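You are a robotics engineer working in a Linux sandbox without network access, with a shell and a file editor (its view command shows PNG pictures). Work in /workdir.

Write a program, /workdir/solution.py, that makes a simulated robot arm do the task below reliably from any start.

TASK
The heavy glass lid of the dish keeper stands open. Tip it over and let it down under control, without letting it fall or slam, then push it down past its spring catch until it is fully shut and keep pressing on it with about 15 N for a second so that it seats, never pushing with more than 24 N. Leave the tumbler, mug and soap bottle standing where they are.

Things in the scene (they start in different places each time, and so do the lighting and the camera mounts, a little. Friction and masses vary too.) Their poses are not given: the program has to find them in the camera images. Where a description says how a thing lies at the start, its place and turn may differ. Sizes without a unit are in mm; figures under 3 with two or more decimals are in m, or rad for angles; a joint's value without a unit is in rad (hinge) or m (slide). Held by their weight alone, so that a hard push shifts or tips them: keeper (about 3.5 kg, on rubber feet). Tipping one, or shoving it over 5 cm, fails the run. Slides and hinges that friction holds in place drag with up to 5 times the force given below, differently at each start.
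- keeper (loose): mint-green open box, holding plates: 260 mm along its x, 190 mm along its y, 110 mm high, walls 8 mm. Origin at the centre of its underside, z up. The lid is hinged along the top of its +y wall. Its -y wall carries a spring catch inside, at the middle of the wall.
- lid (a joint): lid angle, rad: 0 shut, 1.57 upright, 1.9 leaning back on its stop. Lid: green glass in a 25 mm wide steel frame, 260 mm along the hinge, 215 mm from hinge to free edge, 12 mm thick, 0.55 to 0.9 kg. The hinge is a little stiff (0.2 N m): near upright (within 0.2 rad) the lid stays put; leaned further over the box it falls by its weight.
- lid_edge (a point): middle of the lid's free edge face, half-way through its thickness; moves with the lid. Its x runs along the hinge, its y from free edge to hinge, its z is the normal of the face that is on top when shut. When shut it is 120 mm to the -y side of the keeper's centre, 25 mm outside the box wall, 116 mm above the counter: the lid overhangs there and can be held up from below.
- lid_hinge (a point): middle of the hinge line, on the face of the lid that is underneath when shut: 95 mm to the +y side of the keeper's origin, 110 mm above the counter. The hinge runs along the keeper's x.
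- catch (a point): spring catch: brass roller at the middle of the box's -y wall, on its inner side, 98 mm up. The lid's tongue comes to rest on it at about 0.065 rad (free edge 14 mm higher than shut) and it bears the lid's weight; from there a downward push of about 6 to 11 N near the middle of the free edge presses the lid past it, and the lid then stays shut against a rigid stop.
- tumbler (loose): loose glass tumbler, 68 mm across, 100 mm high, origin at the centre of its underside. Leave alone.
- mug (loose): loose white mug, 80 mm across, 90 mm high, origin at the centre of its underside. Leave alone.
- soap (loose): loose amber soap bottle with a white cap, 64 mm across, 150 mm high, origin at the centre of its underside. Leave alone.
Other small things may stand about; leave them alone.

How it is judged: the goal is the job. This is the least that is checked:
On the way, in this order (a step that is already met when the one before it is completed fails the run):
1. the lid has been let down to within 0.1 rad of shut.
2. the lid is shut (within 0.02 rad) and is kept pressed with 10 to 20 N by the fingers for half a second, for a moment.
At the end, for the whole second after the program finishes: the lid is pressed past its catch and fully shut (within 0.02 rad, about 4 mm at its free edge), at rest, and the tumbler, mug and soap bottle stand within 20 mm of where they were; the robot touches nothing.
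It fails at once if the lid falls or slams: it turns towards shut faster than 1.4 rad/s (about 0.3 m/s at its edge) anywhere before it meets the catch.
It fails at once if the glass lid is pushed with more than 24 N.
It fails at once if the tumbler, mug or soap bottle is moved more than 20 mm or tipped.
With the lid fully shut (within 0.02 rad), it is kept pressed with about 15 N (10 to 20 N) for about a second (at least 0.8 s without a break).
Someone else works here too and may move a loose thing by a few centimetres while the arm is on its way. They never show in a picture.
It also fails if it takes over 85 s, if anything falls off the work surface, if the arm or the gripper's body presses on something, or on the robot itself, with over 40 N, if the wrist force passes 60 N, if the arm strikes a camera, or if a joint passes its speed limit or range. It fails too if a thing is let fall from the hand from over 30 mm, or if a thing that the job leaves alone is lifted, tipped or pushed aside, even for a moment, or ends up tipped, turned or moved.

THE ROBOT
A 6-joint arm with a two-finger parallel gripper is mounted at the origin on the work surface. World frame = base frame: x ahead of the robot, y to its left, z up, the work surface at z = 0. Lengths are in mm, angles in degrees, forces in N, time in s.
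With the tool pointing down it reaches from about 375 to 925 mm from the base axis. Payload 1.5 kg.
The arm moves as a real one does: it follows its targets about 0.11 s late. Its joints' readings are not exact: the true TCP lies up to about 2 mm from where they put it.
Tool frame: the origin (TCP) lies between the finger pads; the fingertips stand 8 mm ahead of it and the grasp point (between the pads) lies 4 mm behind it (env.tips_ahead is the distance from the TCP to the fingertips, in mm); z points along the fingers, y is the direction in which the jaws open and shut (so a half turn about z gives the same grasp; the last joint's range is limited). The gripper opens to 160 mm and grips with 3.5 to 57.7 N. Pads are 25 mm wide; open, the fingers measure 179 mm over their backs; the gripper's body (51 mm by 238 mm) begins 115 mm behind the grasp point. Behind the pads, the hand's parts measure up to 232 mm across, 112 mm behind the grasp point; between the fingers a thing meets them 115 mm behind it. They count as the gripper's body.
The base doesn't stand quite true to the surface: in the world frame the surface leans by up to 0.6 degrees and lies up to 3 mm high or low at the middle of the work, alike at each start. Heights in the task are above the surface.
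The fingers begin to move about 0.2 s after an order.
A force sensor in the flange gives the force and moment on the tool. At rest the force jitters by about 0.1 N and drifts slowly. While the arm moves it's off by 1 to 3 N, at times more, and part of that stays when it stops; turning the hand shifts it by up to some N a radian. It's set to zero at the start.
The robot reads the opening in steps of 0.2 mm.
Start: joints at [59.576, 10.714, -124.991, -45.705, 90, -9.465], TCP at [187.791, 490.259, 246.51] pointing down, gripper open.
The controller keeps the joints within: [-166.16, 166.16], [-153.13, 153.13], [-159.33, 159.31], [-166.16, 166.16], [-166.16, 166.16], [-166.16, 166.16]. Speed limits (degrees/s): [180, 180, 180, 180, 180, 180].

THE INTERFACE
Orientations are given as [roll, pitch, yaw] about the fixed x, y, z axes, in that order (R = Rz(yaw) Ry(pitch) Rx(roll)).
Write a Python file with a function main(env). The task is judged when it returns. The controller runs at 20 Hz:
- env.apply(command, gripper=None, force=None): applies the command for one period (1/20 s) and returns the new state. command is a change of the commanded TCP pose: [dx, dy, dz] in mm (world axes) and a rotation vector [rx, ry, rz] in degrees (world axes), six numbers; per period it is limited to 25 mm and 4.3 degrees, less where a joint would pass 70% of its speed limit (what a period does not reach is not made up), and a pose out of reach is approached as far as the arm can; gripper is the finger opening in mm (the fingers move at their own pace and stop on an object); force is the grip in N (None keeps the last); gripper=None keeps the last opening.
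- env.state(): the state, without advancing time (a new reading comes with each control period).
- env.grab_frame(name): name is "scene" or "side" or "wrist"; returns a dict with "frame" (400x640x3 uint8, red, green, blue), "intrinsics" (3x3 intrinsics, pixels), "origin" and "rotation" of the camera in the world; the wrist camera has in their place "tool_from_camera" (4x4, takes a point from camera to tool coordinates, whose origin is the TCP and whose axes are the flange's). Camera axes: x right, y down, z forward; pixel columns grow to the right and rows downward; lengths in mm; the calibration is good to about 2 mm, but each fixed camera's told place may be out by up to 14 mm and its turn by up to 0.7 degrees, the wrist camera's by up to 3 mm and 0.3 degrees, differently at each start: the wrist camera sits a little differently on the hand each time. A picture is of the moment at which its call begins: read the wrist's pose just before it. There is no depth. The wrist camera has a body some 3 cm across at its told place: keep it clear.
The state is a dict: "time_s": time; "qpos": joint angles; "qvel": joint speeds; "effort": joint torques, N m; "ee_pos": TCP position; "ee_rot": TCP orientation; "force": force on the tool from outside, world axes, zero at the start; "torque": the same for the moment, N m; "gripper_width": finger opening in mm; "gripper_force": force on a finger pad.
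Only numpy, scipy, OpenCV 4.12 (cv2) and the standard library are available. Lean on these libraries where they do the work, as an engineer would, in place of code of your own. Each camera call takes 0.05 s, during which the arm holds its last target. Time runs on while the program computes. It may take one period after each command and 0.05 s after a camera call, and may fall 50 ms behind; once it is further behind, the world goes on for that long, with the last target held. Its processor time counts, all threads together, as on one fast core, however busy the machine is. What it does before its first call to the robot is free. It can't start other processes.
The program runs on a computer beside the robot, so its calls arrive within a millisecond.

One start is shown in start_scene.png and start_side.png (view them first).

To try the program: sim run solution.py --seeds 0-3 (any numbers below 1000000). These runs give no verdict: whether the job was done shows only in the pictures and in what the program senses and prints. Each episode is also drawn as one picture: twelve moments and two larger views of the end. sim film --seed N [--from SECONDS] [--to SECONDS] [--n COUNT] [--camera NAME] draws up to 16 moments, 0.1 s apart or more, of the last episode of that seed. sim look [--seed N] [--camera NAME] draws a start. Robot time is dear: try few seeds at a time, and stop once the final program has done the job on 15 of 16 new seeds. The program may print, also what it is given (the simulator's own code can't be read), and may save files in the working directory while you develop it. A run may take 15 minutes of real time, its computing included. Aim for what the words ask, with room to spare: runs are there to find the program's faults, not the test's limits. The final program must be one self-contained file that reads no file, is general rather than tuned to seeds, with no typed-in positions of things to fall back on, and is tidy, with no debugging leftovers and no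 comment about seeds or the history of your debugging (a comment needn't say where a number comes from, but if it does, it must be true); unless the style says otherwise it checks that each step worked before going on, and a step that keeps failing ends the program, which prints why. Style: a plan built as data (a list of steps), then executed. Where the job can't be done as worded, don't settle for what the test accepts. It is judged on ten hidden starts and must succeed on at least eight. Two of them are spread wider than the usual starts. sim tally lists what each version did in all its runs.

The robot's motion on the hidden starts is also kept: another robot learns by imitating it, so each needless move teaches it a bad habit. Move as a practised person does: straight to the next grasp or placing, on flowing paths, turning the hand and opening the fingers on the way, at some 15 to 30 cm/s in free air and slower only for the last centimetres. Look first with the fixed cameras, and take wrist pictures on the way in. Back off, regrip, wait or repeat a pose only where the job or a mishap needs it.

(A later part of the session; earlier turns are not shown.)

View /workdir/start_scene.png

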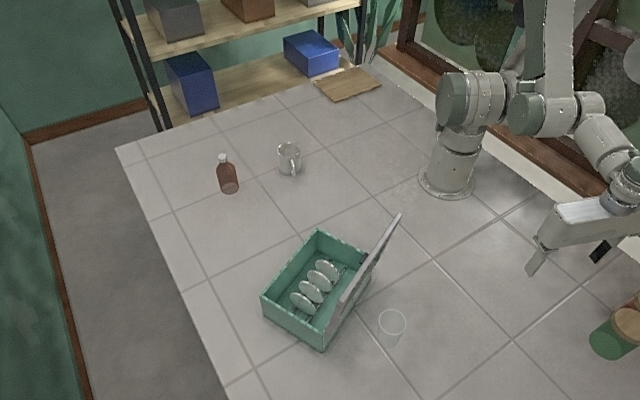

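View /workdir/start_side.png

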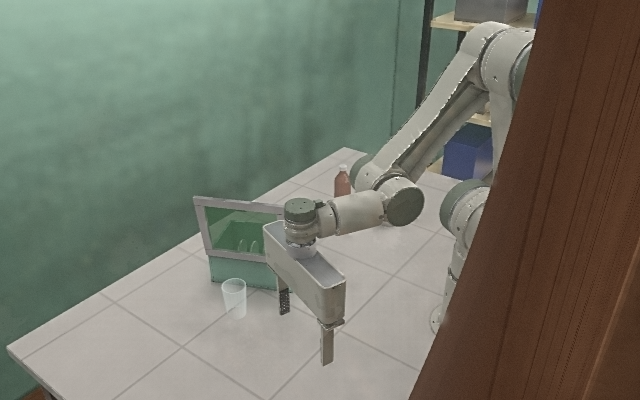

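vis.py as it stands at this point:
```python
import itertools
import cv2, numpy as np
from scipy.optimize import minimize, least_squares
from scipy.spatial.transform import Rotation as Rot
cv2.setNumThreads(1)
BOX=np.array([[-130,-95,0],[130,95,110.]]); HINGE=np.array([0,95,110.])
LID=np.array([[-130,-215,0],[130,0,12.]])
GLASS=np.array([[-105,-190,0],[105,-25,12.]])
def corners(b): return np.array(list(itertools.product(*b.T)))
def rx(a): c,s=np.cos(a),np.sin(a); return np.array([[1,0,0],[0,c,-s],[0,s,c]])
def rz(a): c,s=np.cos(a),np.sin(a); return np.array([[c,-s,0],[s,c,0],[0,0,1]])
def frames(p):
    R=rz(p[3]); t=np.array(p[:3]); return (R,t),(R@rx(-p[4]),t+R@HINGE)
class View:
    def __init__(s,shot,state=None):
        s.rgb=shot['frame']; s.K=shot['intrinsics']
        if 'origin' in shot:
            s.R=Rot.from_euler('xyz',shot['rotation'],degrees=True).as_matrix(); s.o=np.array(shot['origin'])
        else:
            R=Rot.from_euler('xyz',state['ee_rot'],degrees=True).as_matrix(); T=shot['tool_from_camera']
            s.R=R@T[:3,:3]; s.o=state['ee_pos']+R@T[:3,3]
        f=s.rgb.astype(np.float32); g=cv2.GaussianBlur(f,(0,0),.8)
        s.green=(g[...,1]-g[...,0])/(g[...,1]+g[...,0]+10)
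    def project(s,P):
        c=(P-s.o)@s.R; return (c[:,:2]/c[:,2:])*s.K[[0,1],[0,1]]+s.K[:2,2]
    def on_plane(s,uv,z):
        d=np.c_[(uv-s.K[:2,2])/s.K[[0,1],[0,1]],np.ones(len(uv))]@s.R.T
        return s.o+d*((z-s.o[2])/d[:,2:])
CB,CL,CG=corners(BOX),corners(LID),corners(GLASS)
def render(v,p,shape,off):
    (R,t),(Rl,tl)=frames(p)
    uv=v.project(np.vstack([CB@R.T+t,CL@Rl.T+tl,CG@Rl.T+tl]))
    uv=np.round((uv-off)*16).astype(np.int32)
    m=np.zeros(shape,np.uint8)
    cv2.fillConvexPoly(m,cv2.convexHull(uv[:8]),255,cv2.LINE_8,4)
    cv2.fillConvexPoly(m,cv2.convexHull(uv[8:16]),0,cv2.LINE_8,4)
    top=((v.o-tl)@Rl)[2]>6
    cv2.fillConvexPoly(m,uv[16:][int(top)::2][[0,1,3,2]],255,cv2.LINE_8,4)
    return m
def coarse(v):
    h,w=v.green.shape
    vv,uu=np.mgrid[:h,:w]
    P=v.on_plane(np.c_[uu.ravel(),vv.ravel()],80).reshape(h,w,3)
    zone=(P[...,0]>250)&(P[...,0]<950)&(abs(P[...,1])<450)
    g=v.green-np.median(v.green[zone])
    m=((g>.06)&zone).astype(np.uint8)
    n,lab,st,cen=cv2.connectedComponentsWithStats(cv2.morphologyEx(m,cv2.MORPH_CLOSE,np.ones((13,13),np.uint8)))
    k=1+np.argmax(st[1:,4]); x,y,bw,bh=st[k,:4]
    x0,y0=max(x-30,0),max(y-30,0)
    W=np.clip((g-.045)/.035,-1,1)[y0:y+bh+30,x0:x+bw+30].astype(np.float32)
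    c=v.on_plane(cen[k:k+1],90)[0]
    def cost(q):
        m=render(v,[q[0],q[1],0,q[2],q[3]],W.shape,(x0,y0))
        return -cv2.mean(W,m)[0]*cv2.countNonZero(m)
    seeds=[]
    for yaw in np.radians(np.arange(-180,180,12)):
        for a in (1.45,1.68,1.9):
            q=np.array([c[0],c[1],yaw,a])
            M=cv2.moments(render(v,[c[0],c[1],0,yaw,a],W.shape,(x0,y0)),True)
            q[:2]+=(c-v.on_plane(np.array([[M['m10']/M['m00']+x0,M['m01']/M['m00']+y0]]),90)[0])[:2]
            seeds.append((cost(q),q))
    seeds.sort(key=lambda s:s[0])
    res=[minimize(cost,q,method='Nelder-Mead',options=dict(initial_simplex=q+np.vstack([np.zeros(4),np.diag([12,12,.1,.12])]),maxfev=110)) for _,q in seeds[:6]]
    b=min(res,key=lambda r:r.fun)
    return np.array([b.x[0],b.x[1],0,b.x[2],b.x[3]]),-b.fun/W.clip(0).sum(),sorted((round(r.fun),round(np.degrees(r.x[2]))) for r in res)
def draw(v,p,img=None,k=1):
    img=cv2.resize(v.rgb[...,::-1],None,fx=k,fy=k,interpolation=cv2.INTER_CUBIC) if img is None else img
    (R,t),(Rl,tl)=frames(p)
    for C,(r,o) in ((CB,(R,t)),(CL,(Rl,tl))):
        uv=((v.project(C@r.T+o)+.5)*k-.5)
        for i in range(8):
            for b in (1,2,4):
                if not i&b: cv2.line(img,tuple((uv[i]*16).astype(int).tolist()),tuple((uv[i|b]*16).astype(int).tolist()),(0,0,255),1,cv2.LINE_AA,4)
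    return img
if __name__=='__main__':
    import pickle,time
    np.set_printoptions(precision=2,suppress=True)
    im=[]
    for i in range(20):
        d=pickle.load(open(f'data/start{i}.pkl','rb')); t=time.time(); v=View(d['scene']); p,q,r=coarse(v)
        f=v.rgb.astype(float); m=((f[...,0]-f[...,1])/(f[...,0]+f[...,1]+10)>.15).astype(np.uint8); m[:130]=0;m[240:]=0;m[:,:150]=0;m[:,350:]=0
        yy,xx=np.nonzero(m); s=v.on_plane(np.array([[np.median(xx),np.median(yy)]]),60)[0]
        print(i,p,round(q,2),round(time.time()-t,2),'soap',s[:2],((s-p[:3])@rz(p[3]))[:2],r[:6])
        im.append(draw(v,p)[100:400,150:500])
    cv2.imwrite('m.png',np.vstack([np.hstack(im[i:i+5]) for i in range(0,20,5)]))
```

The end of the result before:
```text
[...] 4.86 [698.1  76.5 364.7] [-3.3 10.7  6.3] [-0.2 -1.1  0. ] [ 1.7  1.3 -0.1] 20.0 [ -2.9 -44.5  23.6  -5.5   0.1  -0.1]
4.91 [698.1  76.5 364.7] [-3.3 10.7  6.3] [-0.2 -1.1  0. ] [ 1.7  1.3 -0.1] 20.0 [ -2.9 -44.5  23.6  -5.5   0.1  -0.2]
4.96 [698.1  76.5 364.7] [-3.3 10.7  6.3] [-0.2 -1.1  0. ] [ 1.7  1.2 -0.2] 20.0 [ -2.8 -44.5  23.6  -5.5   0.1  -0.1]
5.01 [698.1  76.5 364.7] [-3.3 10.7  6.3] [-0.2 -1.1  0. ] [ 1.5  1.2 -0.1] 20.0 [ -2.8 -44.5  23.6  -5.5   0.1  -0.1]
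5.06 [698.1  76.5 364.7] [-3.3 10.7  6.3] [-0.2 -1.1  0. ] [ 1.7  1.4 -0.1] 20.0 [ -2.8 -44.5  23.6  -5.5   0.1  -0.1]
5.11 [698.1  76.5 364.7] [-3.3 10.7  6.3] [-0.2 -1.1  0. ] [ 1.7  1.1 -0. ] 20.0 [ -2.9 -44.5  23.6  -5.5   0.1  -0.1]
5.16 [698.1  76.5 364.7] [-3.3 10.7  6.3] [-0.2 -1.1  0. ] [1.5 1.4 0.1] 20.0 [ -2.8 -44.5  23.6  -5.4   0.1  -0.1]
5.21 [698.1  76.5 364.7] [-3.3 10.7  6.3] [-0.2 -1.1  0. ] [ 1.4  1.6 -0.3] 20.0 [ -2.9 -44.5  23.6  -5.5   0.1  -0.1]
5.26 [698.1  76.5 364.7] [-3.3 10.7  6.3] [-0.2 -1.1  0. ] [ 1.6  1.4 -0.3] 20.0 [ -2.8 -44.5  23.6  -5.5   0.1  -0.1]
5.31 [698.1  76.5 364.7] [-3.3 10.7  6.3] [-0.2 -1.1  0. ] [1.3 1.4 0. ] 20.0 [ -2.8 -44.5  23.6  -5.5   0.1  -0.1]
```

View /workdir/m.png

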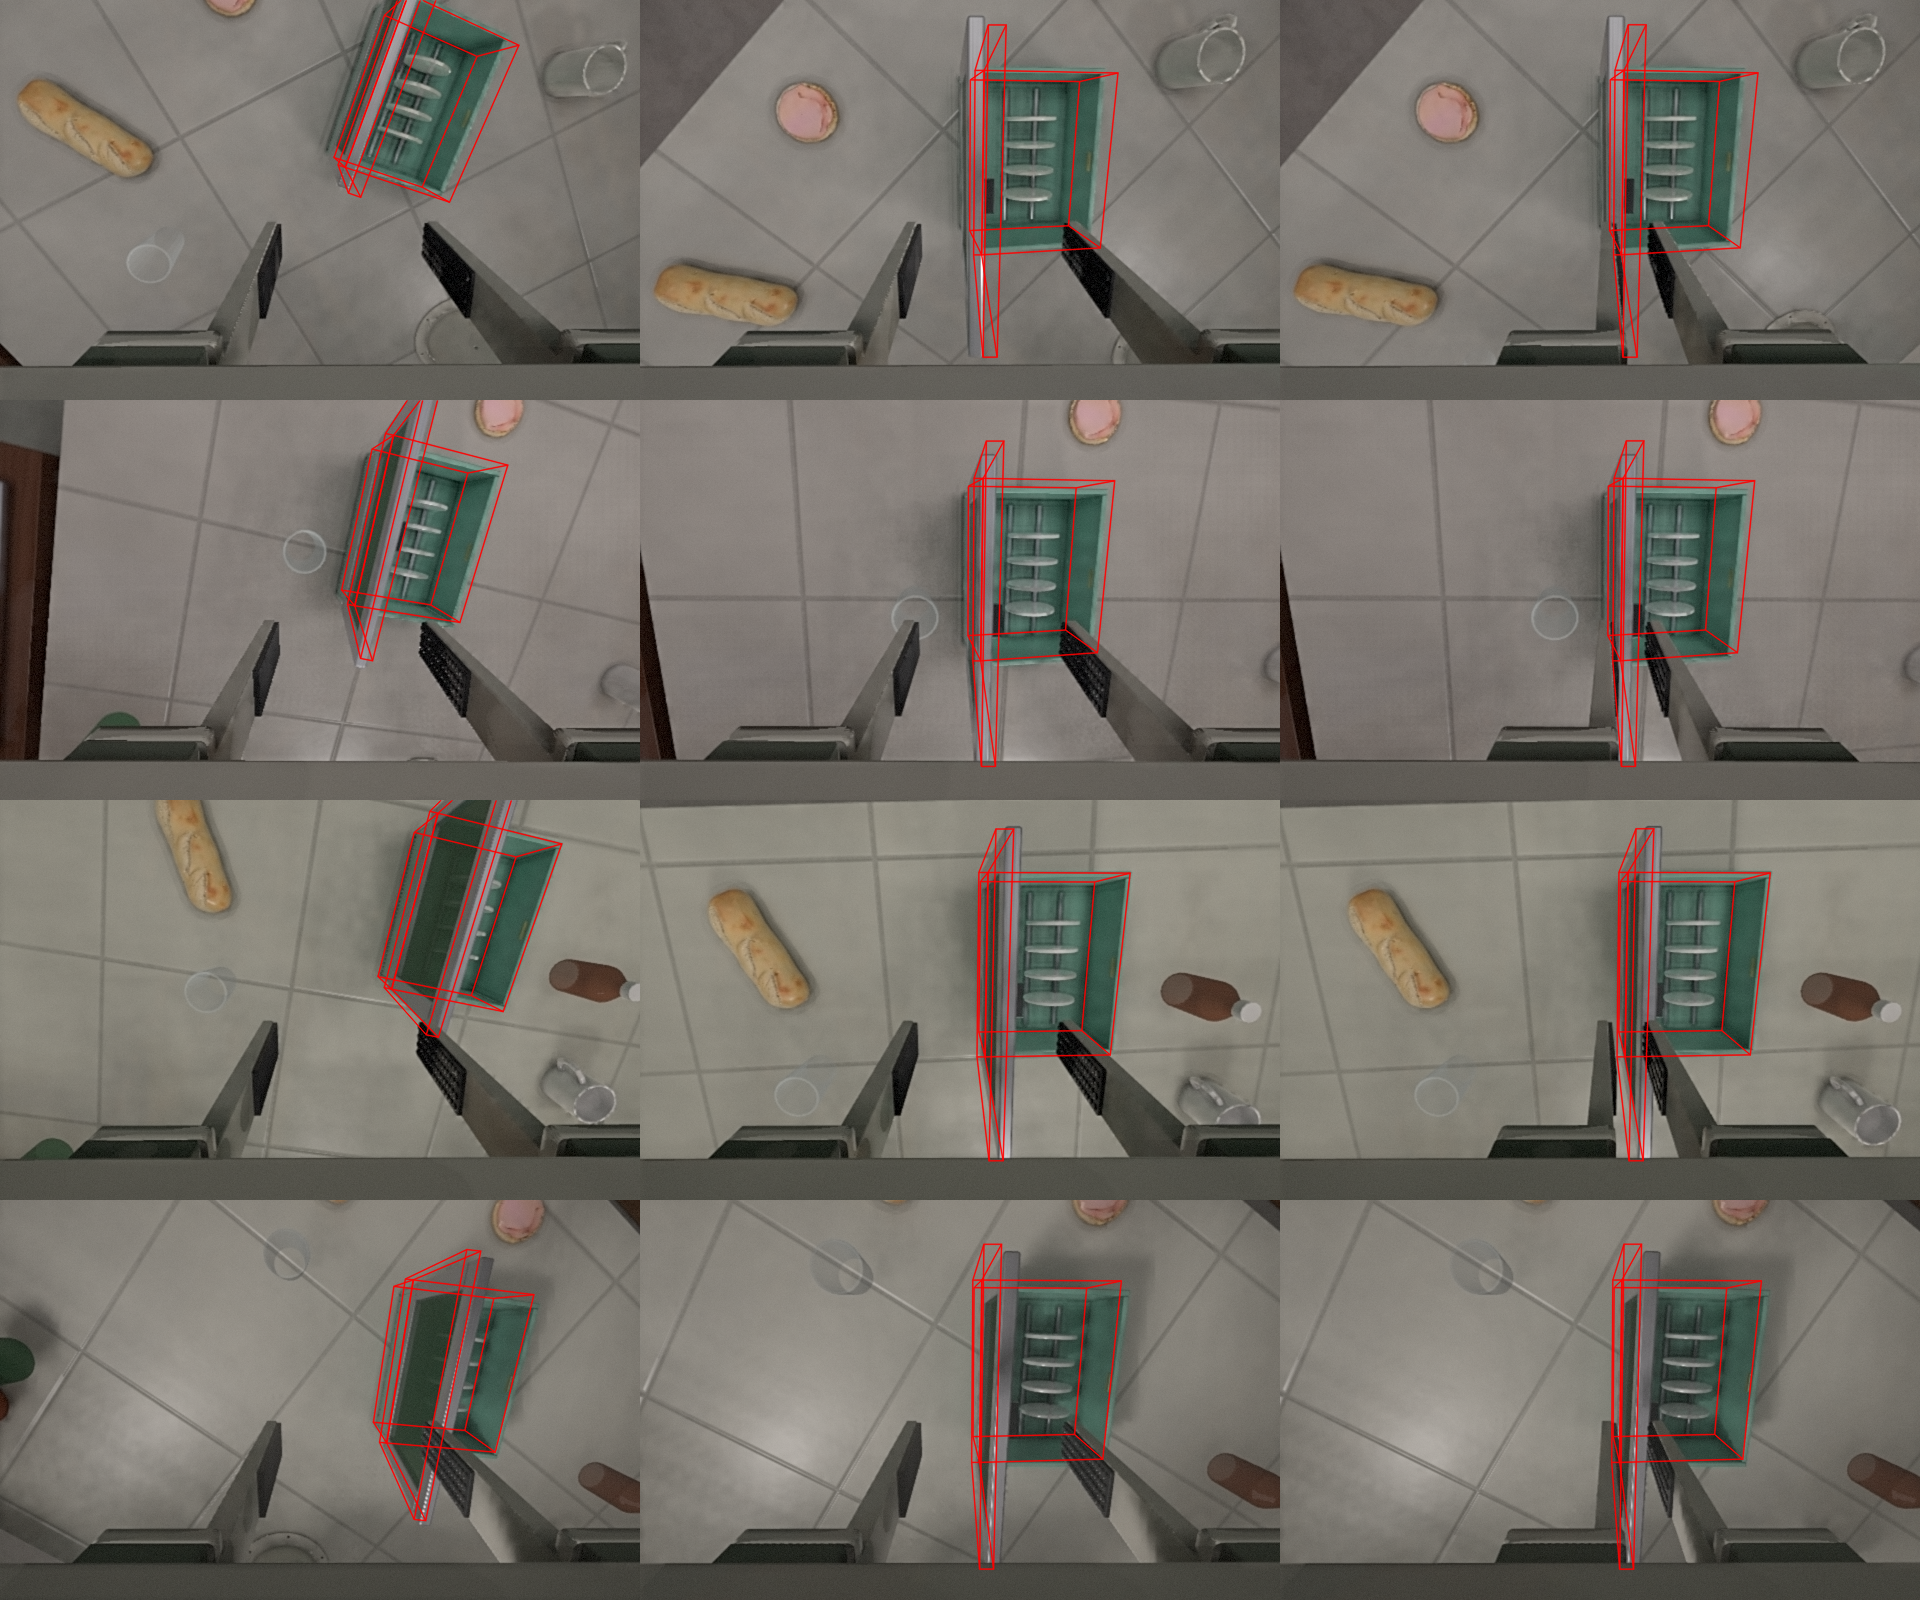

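```bash
cd /workdir; python3 - <<'E'
from vis import *
import pickle
np.set_printoptions(precision=2,suppress=True,linewidth=200)
rows=[]
for i in (0,8,10,14):
    d=pickle.load(open(f'data/probe{i}.pkl','rb'))
    L=d['log']; s,P,R=L[-1]; print(i,s['ee_pos']-P,s['ee_rot'],(Rot.from_euler('xyz',s['ee_rot'],degrees=True)*Rot.from_matrix(R).inv()).as_rotvec(degrees=True),np.linalg.norm(np.diff([l[1] for l in L],axis=0),axis=1).max(),s['qpos'])
    f=d['shots'][3][0]['frame'][:340,260:500,::-1]
    rows.append(cv2.resize(f,None,fx=2,fy=2,interpolation=cv2.INTER_CUBIC))
cv2.imwrite('m.png',np.hstack(rows))
# kinematics: fit a UR-like chain
Q=[];X=[]
for i in (0,8,10,14):
    for s,_,_ in pickle.load(open(f'data/probe{i}.pkl','rb'))['log']: Q.append(np.radians(s['qpos']));X.append(s['ee_pos'])
print(np.degrees(Q[0]),np.degrees(Q[50]))
E
```

View /workdir/m.png

View /workdir/pics/film_25_10.png

```text
0 [0.02 8.92 6.88] [171.94  -1.11 -45.61] [-0.92 -0.64  0.15] 26.080833425844485 [ -3.17  15.59 -90.88 -11.82  83.32  42.79]
8 [3.3  5.49 7.65] [170.88  -1.11   2.37] [-0.14 -1.12  0.17] 16.78463205946934 [ 27.95  22.35 -82.46 -11.85  81.3   25.88]
10 [-3.3  10.7   6.31] [177.99  -1.12  -1.84] [-0.22 -1.11  0.03] 26.60644013042866 [  0.86  22.95 -83.12 -17.1   87.94   2.7 ]
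14 [3.32 5.51 7.68] [176.67  -1.12  31.7 ] [ 0.43 -1.06  0.06] 18.375385719849348 [   9.24   -2.81 -115.58  -25.08   87.35  -22.49]
[  59.58   11.02 -125.46  -45.37   90.     -9.47] [ -2.76  14.89 -89.24  -9.63  83.35  43.17]
```

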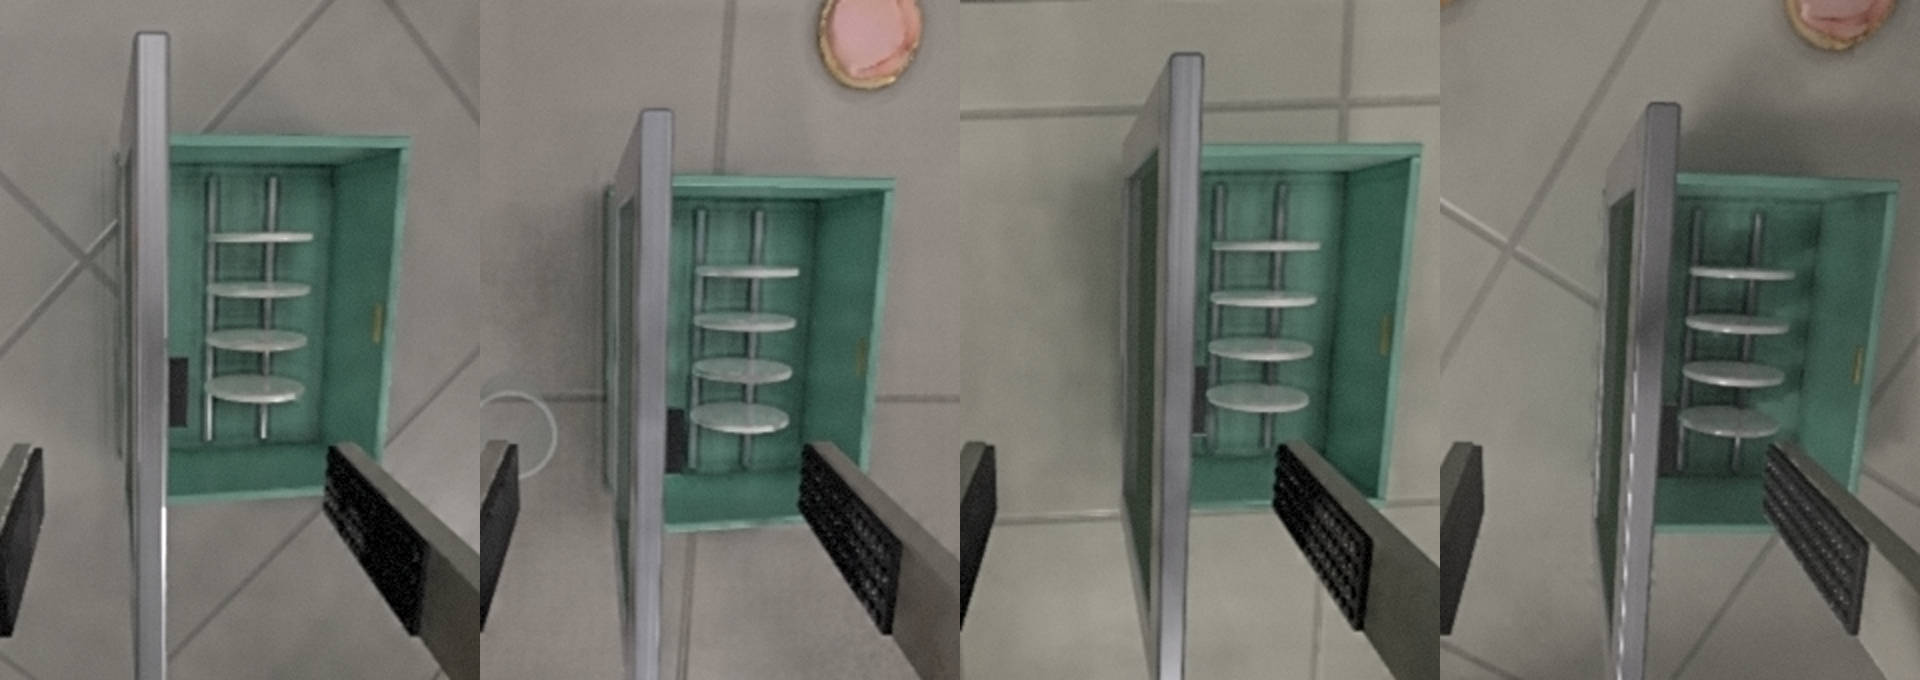

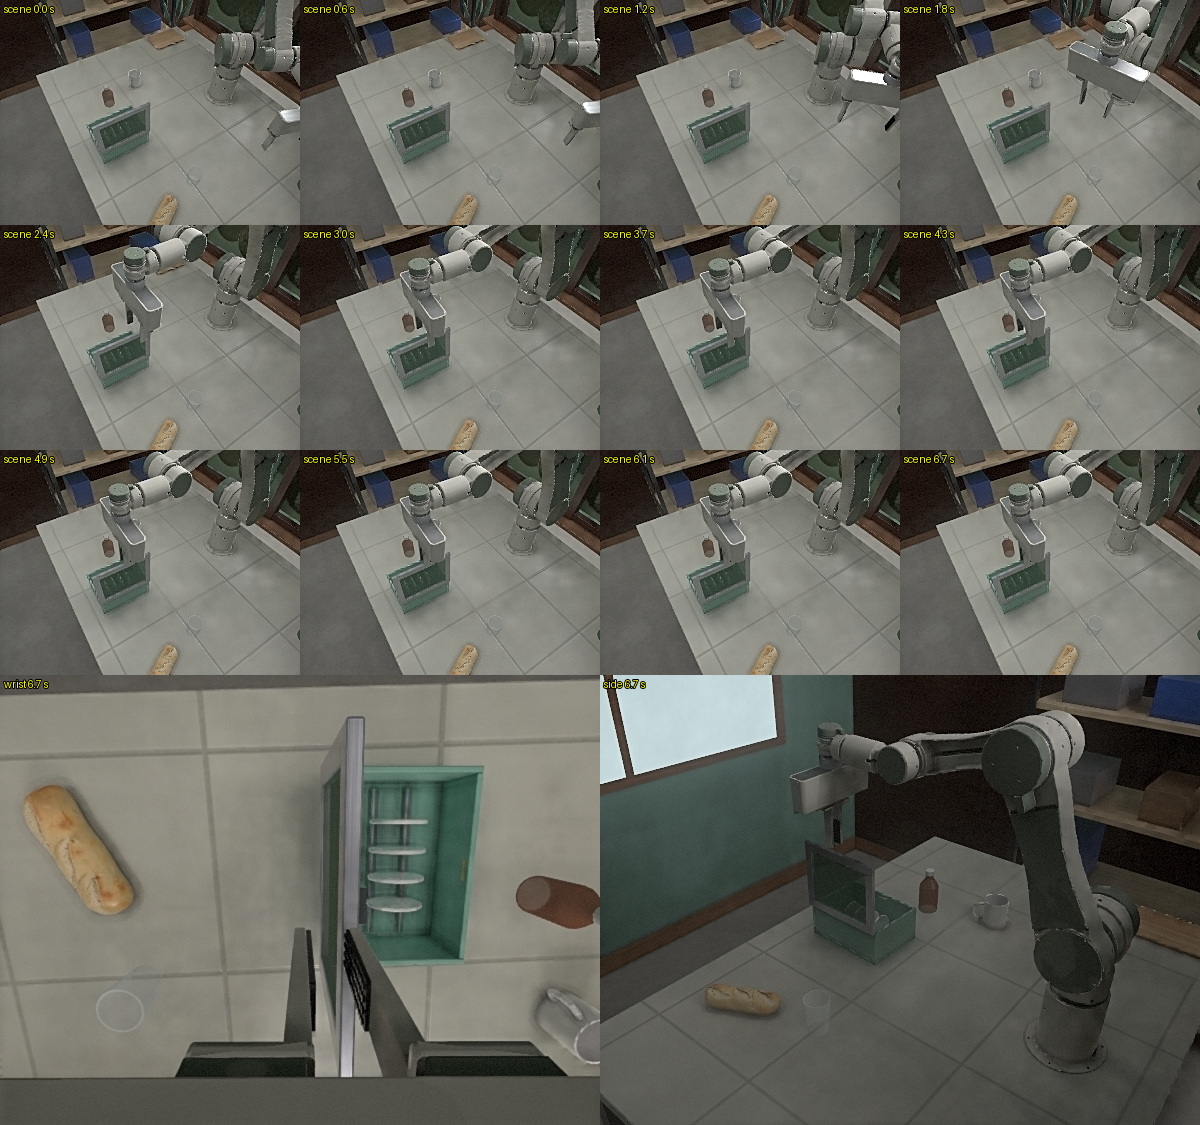

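```bash
cd /workdir; cat > part1.py <<'E'
"""Let the dish keeper's glass lid down, press it past its catch and seat it.

The jaws take the lid's free edge from above and carry it round the hinge. The hand tilts only part of
the way with it, so that its body stays above whatever stands in front of the keeper; the jaws open to
match, and the lid ends up lying on the lower finger by its overhang. That finger is drawn out, which
leaves the lid on its catch and the upper fingertip over the steel frame, where it presses.

Lengths are in mm, angles in rad, forces in N, times in s.
"""
import itertools
from collections import namedtuple

import cv2
import numpy as np
from scipy.interpolate import BPoly
from scipy.ndimage import map_coordinates
from scipy.optimize import least_squares, minimize
from scipy.spatial.transform import Rotation

cv2.setNumThreads(1)

# The keeper. Boxes are (low corner, high corner); the lid's own frame has its origin on the hinge.
LID_LENGTH, LID_THICKNESS = 215.0, 12.0
HINGE = np.array([0.0, 95.0, 110.0])
BOX = np.array([[-130.0, -95.0, 0.0], [130.0, 95.0, 110.0]])
HOLLOW = np.array([[-122.0, -87.0, 8.0], [122.0, 87.0, 110.0]])
LID = np.array([[-130.0, -LID_LENGTH, 0.0], [130.0, 0.0, LID_THICKNESS]])
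GLASS = np.array([[-105.0, -190.0, 0.0], [105.0, -25.0, LID_THICKNESS]])
CATCH_ANGLE = 0.065

Keeper = namedtuple("Keeper", "x y z yaw lid")


class StepFailed(Exception):
    """A step did not work; the message says why."""


# ---------------------------------------------------------------- geometry

def rot_x(a):
    c, s = np.cos(a), np.sin(a)
    return np.array([[1, 0, 0], [0, c, -s], [0, s, c]])


def rot_z(a):
    c, s = np.cos(a), np.sin(a)
    return np.array([[c, -s, 0], [s, c, 0], [0, 0, 1]])


def corners(box):
    return np.array(list(itertools.product(*np.transpose(box))), float)


def frames(keeper):
    """World (rotation, origin) of the box and of the lid."""
    rot, origin = rot_z(keeper[3]), np.array(keeper[:3])
    return (rot, origin), (rot @ rot_x(-keeper[4]), origin + rot @ HINGE)


def to_world(frame, points):
    return points @ frame[0].T + frame[1]


def to_local(frame, points):
    return (points - frame[1]) @ frame[0]


def tool_frame(state):
    return Rotation.from_euler("xyz", state["ee_rot"], degrees=True).as_matrix(), np.array(state["ee_pos"])


def smoothstep(x):
    x = np.clip(x, 0.0, 1.0)
    return x * x * (3 - 2 * x)


# ---------------------------------------------------------------- vision

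BOX_CORNERS, LID_CORNERS, GLASS_CORNERS = corners(BOX), corners(LID), corners(GLASS)


class View:
    """A picture with its camera. A wrist picture needs the robot's state at the time it was taken."""

    def __init__(self, shot, state=None):
        k = np.asarray(shot["intrinsics"])
        self.focal, self.centre = np.diag(k)[:2], k[:2, 2]
        rgb = cv2.GaussianBlur(shot["frame"].astype(np.float32), (0, 0), 0.7)
        red, green = rgb[..., 0], rgb[..., 1]
        self.usable = np.ones(red.shape, np.uint8)
        if state is None:
            self.frame = (Rotation.from_euler("xyz", shot["rotation"], degrees=True).as_matrix(),
                          np.array(shot["origin"]))
        else:
            tool, mount = tool_frame(state), np.asarray(shot["tool_from_camera"])
            self.frame = tool[0] @ mount[:3, :3], to_world(tool, mount[:3, 3])
            self._mask_hand(tool, state["gripper_width"] / 2)
        level = np.median(green[::8, ::8])
        ratio = (green - red) / (green + red + 10)
        self.greenness = ratio - np.median(ratio[::8, ::8])
        self.chroma = (green - red) / level
        self.brightness = cv2.cvtColor(rgb, cv2.COLOR_RGB2GRAY) / level

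    def _mask_hand(self, tool, half):
        parts = [[[-30, -125, -150], [30, 125, -104]],
                 [[-16, half - 4, -115], [16, half + 15, 12]],
                 [[-16, -half - 15, -115], [16, -half + 4, 12]]]
        for part in parts:
            pixels = self.project(to_world(tool, corners(part))).astype(np.int32)
            cv2.fillConvexPoly(self.usable, cv2.convexHull(pixels), 0)

    def project(self, points):
        local = to_local(self.frame, points)
        return local[:, :2] / np.maximum(local[:, 2:], 1.0) * self.focal + self.centre

    def on_level(self, pixels, height):
        """Where the rays through the pixels meet the level plane at that height."""
        rays = np.c_[(pixels - self.centre) / self.focal, np.ones(len(pixels))] @ self.frame[0].T
        return self.frame[1] + rays * (height - self.frame[1][2]) / rays[:, 2:]


class GreenMatch:
    """Compares the green in a window of a picture with the green a keeper in a given pose would show."""

    def __init__(self, view, low, high, step):
        self.view, self.step = view, step
        self.low = np.maximum(low, 0).astype(int)
        window = np.s_[self.low[1]:max(int(high[1]), 0):step, self.low[0]:max(int(high[0]), 0):step]
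        self.votes = np.clip((view.greenness[window] - 0.05) / 0.035, -1, 1) * view.usable[window]
        if (self.votes > 0).sum() * step ** 2 < 500:
            raise StepFailed("nothing green where the keeper should be")

    def draw(self, keeper):
        box, lid = frames(keeper)
        points = np.vstack([to_world(box, BOX_CORNERS), to_world(lid, LID_CORNERS), to_world(lid, GLASS_CORNERS)])
        pixels = np.round((self.view.project(points) - self.low) * 16 / self.step).astype(np.int32)
        near_face = int(to_local(lid, self.view.frame[1])[2] > LID_THICKNESS / 2)
        mask = np.zeros(self.votes.shape, np.uint8)
        for part, green in ((pixels[:8], 1), (pixels[8:16], 0), (pixels[16 + near_face::2].copy(), 1)):
            cv2.fillConvexPoly(mask, cv2.convexHull(part), green, shift=4)
        return mask

    def score(self, keeper):
        mask = self.draw(keeper)
        return cv2.mean(self.votes, mask)[0] * cv2.countNonZero(mask)

    def improve(self, keeper, evaluations):
        def pose(v):
            return Keeper(v[0], v[1], keeper.z, v[2], v[3])

        start = np.array([keeper.x, keeper.y, keeper.yaw, keeper.lid])
        simplex = start + np.vstack([np.zeros(4), np.diag([14, 14, 0.08, 0.08])])
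        return pose(minimize(lambda v: -self.score(pose(v)), start, method="Nelder-Mead",
                             options={"initial_simplex": simplex, "maxfev": evaluations}).x)

    def centred(self, keeper, target):
        """The keeper, shifted so that the middle of its green falls on the target pixel."""
        moments = cv2.moments(self.draw(keeper), True)
        if not moments["m00"]:
            return keeper
        middle = np.array([moments["m10"], moments["m01"]]) / moments["m00"] * self.step + self.low
        to, at = self.view.on_level(np.array([target, middle]), HINGE[2])
        return keeper._replace(x=keeper.x + to[0] - at[0], y=keeper.y + to[1] - at[1])

    def explained(self, keeper):
        return self.score(keeper) / self.votes.clip(0).sum()


def box_edges(box, spacing=12.0):
    """Points along a box's edges, each with its edge's direction and the normals of its two faces."""
    rows, axes = [], np.eye(3)
    for along in range(3):
        a, b = (i for i in range(3) if i != along)
        for i, j in itertools.product((0, 1), repeat=2):
            for t in np.arange(box[0, along] + spacing / 2, box[1, along] - 3, spacing):
                rows.append([axes[along] * t + axes[a] * box[i, a] + axes[b] * box[j, b],
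                             axes[along], axes[a] * (2 * i - 1), axes[b] * (2 * j - 1)])
    return np.array(rows)


BOX_EDGES, LID_EDGES = box_edges(BOX), box_edges(LID)
RIM_EDGES = np.array([e for e in box_edges(HOLLOW) if e[0, 2] == HOLLOW[1, 2]])


def hidden_by(box, frame, eye, points):
    """Whether the line from the eye to each point passes through the box."""
    start = to_local(frame, eye)
    with np.errstate(divide="ignore", invalid="ignore"):
        t = (box[:, None] - start) / (to_local(frame, points) - start)
    return t.min(0).max(1) < np.minimum(t.max(0).min(1), 1.0)


class Edges:
    """The points on the keeper's edges that a view should show."""

    def __init__(self, view, keeper):
        box, lid = frames(keeper)
        eye = view.frame[1]

        def facing(edges, frame):
            return np.einsum("nk,nfk->nf", to_local(frame, eye) - edges[:, 0], edges[:, 2:]) > 0

        outline = BOX_EDGES[facing(BOX_EDGES, box).sum(1) == 1]
        groups = [outline, RIM_EDGES, LID_EDGES[facing(LID_EDGES, lid).any(1)]]
        edges = np.vstack(groups)
        group = np.repeat(range(3), [len(g) for g in groups])
        self.view, self.local, self.on_lid = view, edges[:, 0], group == 2
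        points = self.points(keeper)
        pixels = view.project(points)
        self.local = edges[:, 0] + edges[:, 1]
        tangents = view.project(self.points(keeper)) - pixels
        lengths = np.linalg.norm(tangents, axis=1)
        hidden = np.where(self.on_lid, hidden_by(BOX + [[2], [-2]], box, eye, points),
                          hidden_by(LID + [[-4], [4]], lid, eye, points))
        keep = ~hidden & (lengths > 0.12) & (self.sample(view.usable, pixels, 0) > 0)
        self.local, self.on_lid = edges[keep, 0], self.on_lid[keep]
        self.normals = tangents[keep, ::-1] * [1, -1] / lengths[keep, None]
        # The box's outline is told by colour alone, because shadows lie beside it.
        self.brightness_weight = np.where(group[keep] == 0, 0.0, 0.4)

    @staticmethod
    def sample(image, pixels, order=1):
        return map_coordinates(image, [pixels[..., 1], pixels[..., 0]], order=order,
                               mode="nearest" if order else "constant")

    def points(self, keeper):
        box, lid = frames(keeper)
        return np.where(self.on_lid[:, None], to_world(lid, self.local), to_world(box, self.local))

    def contrast(self, keeper, offsets):
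        """Contrast across each edge point, at evenly spaced offsets (pixels) from where it should be."""
        pixels = self.view.project(self.points(keeper))
        line = pixels[:, None] + offsets[:, None] * self.normals[:, None]
        chroma, brightness = (np.gradient(self.sample(image, line), offsets[1] - offsets[0], axis=1)
                              for image in (self.view.chroma, self.view.brightness))
        return pixels, np.hypot(chroma, brightness * self.brightness_weight[:, None])


def scan_lid(view, keeper, angles):
    """The keeper with the one of these lid angles at which the lid's edges show best."""
    edges = Edges(view, keeper)
    if edges.on_lid.sum() < 15:
        raise StepFailed("the lid is out of view")
    scores = [np.sqrt(edges.contrast(keeper._replace(lid=a), np.array([-1.0, 1.0]))[1][edges.on_lid, 0]).sum()
              for a in angles]
    return keeper._replace(lid=angles[np.argmax(scores)])


def fit_edges(view, keeper, reaches, height_spread):
    """Pulls the model on to the picture's edges; returns it and the share of its edge points that agree."""
    for reach in reaches:
        edges = Edges(view, keeper)
        offsets = np.arange(-reach, reach + 0.1, 0.5)
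        pixels, contrast = edges.contrast(keeper, offsets)
        peak = np.argmax(contrast * np.exp(-0.5 * (offsets / reach) ** 2), axis=1)
        found = (contrast[np.arange(len(peak)), peak] > 0.008) & (abs(offsets[peak]) < reach)
        if found.sum() < 25:
            raise StepFailed("too few of the keeper's edges show")
        seen = pixels + offsets[peak, None] * edges.normals

        def misfit(v):
            across = ((view.project(edges.points(v)) - seen) * edges.normals).sum(1)
            return np.r_[across[found], v[2] / height_spread]

        fit = least_squares(misfit, keeper, loss="soft_l1", f_scale=0.6, x_scale=[1, 1, 1, 0.005, 0.005],
                            max_nfev=6)
        keeper = Keeper(*fit.x)
    return keeper, (abs(fit.fun[:-1]) < 1.2).sum() / len(found)


def find_keeper(view):
    """Searches a fixed camera's picture for the keeper, anywhere in front of the robot."""
    rows, columns = view.usable.shape
    grid = np.mgrid[:rows, :columns][::-1].reshape(2, -1).T
    x, y, _ = view.on_level(grid, HINGE[2]).T.reshape(3, rows, columns)
    green = (view.greenness > 0.06) & (x > 200) & (np.hypot(x, y) < 1000) & (abs(y) < 500)
    green = cv2.morphologyEx(green.astype(np.uint8), cv2.MORPH_OPEN, np.ones((2, 2), np.uint8))
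    joined = cv2.morphologyEx(green, cv2.MORPH_CLOSE, np.ones((13, 13), np.uint8))
    count, _, stats, middles = cv2.connectedComponentsWithStats(joined)
    if count < 2:
        raise StepFailed("nothing green on the counter")
    blob = 1 + np.argmax(stats[1:, cv2.CC_STAT_AREA])
    match = GreenMatch(view, stats[blob, :2] - 30, stats[blob, :2] + stats[blob, 2:4] + 30, 1)
    x, y, _ = view.on_level(middles[[blob]], HINGE[2])[0]
    guesses = [match.centred(Keeper(x, y, 0.0, yaw, lid), middles[blob])
               for yaw in np.radians(np.arange(-180, 180, 12)) for lid in (1.45, 1.68, 1.9)]
    guesses = sorted(guesses, key=match.score)[-8:]
    keeper = match.improve(max((match.improve(g, 100) for g in guesses), key=match.score), 100)
    if match.explained(keeper) < 0.6:
        raise StepFailed("the green thing on the counter does not match the keeper")
    return fit_edges(view, keeper, (3, 2), height_spread=0.5)[0]


def refind_keeper(view, keeper):
    """Measures the keeper in a wrist picture, given where it was last seen to within some centimetres."""
    box, lid = frames(keeper)
    pixels = view.project(np.vstack([to_world(box, BOX_CORNERS), to_world(lid, LID_CORNERS)]))
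    match = GreenMatch(view, pixels.min(0) - 60, pixels.max(0) + 60, 2)
    middle = np.argwhere(match.votes > 0.5)[:, ::-1].mean(0) * match.step + match.low
    keeper = match.improve(max(keeper, match.centred(keeper, middle), key=match.score), 120)
    keeper, _ = fit_edges(view, keeper, (5,), height_spread=1.0)
    keeper = scan_lid(view, keeper, keeper.lid + np.linspace(-0.08, 0.08, 33))
    keeper, agreement = fit_edges(view, keeper, (3, 2), height_spread=1.0)
    if agreement < 0.5 or match.explained(keeper) < 0.5:
        raise StepFailed("the wrist picture does not match the keeper")
    return keeper
E
cat > vt.py <<'E'
import pickle,time,sys
from part1 import *
np.set_printoptions(precision=3,suppress=True,linewidth=200)
def draw(shot,v,k):
    img=shot['frame'][...,::-1].copy(); e=Edges(v,k)
    for u in v.project(e.points(k)): cv2.circle(img,tuple((u*16).astype(int).tolist()),12,(0,0,255),-1,cv2.LINE_AA,4)
    return img
if __name__=='__main__':
  for i in range(20):
    d=pickle.load(open(f'data/start{i}.pkl','rb')); t=time.time(); k=find_keeper(View(d['scene'])); print(i,np.array(k),round(time.time()-t,2))
  rows=[]
  for i in (0,8,10,14):
    d=pickle.load(open(f'data/probe{i}.pkl','rb')); k0=find_keeper(View(d['scene'])); print(i,np.array(k0)); r=[]
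    for sh,s in d['shots']:
        t=time.time(); v=View(sh,s)
        try: k=refind_keeper(v,k0)
        except StepFailed as e: print(e); k=k0
        dt=time.time()-t
        print('  ',np.array(k),round(dt,3),round(fit_edges(v,k,(2,),1)[1],2)); r.append(draw(sh,v,k))
    rows.append(np.hstack(r[1:4]))
  cv2.imwrite('m.png',np.vstack(rows))
E
OMP_NUM_THREADS=1 python3 vt.py
```

View /workdir/m.png

```text
0 [522.892 -81.651   0.158  -0.791   1.7  ] 0.12
1 [503.857 178.412  -0.25    0.234   1.518] 0.12
2 [447.992  13.968  -4.858  -0.313   1.623] 0.11
3 [464.167 -91.14   -0.183   0.177   1.458] 0.11
4 [617.116 107.484   0.091   0.176   1.622] 0.11
5 [476.626 101.108  -0.09   -0.251   1.464] 0.11
6 [541.764  73.108   0.025  -0.318   1.746] 0.11
7 [481.253  31.793  -0.161  -0.226   1.53 ] 0.11
8 [578.157 211.349  -0.227   0.034   1.72 ] 0.12
9 [641.821  -9.555  -1.972   0.303   1.654] 0.12
10 [695.897 -31.544  -0.162  -0.039   1.594] 0.11
11 [518.725 165.975  -0.832  -0.314   1.493] 0.11
12 [457.928 155.331  -2.769   0.283   1.552] 0.12
13 [581.134  42.329  -0.565  -0.027   1.469] 0.11
14 [539.856  49.416  -0.219   0.54    1.626] 0.12
15 [670.211  58.049 -11.006  -0.043   1.61 ] 0.11
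16 [509.729 174.776  -5.125  -0.037   1.634] 0.11
17 [517.818 -60.113  -0.116  -0.264   1.507] 0.11
18 [573.48    4.916  -6.564  -0.321   1.739] 0.12
19 [631.883   9.202  -0.088  -0.779   1.549] 0.12
0 [522.892 -81.651   0.158  -0.791   1.7  ]
   [538.457 -73.371   0.776  -0.796   1.687] 0.026 0.97
   [539.162 -72.797   1.9    -0.791   1.683] 0.028 0.95
   [538.408 -74.05    0.381  -0.786   1.69 ] 0.026 0.94
   [537.998 -74.649   0.099  -0.787   1.695] 0.027 0.97
   [538.546 -74.291   0.37   -0.788   1.688] 0.027 0.96
8 [578.157 211.349  -0.227   0.034   1.72 ]
   [566.336 217.56    0.083   0.03    1.705] 0.026 0.98
   [566.436 218.167  -0.464   0.036   1.709] 0.027 0.97
   [566.367 218.812  -0.563   0.03    1.717] 0.033 0.91
   [566.168 219.507   0.16    0.034   1.708] 0.026 0.86
   [566.255 219.671   0.184   0.032   1.709] 0.027 0.9
10 [695.897 -31.544  -0.162  -0.039   1.594]
   [694.586 -36.862  -1.668  -0.026   1.59 ] 0.025 0.94
   [696.002 -36.559  -2.054  -0.029   1.585] 0.025 0.98
   [696.274 -36.67   -1.666  -0.027   1.588] 0.027 0.91
   [696.579 -37.644  -2.715  -0.029   1.592] 0.026 0.81
   [696.231 -36.355  -0.602  -0.031   1.588] 0.026 0.9
14 [539.856  49.416  -0.219   0.54    1.626]
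   [541.335  37.191   0.166   0.525   1.629] 0.024 0.99
   [540.807  37.595  -0.131   0.521   1.627] 0.026 0.93
   [544.724  33.618  -8.64    0.53    1.644] 0.03 0.9
   [541.866  35.036  -1.271   0.536   1.64 ] 0.03 0.89
   [541.065  36.467  -0.706   0.513   1.641] 0.027 0.89
```

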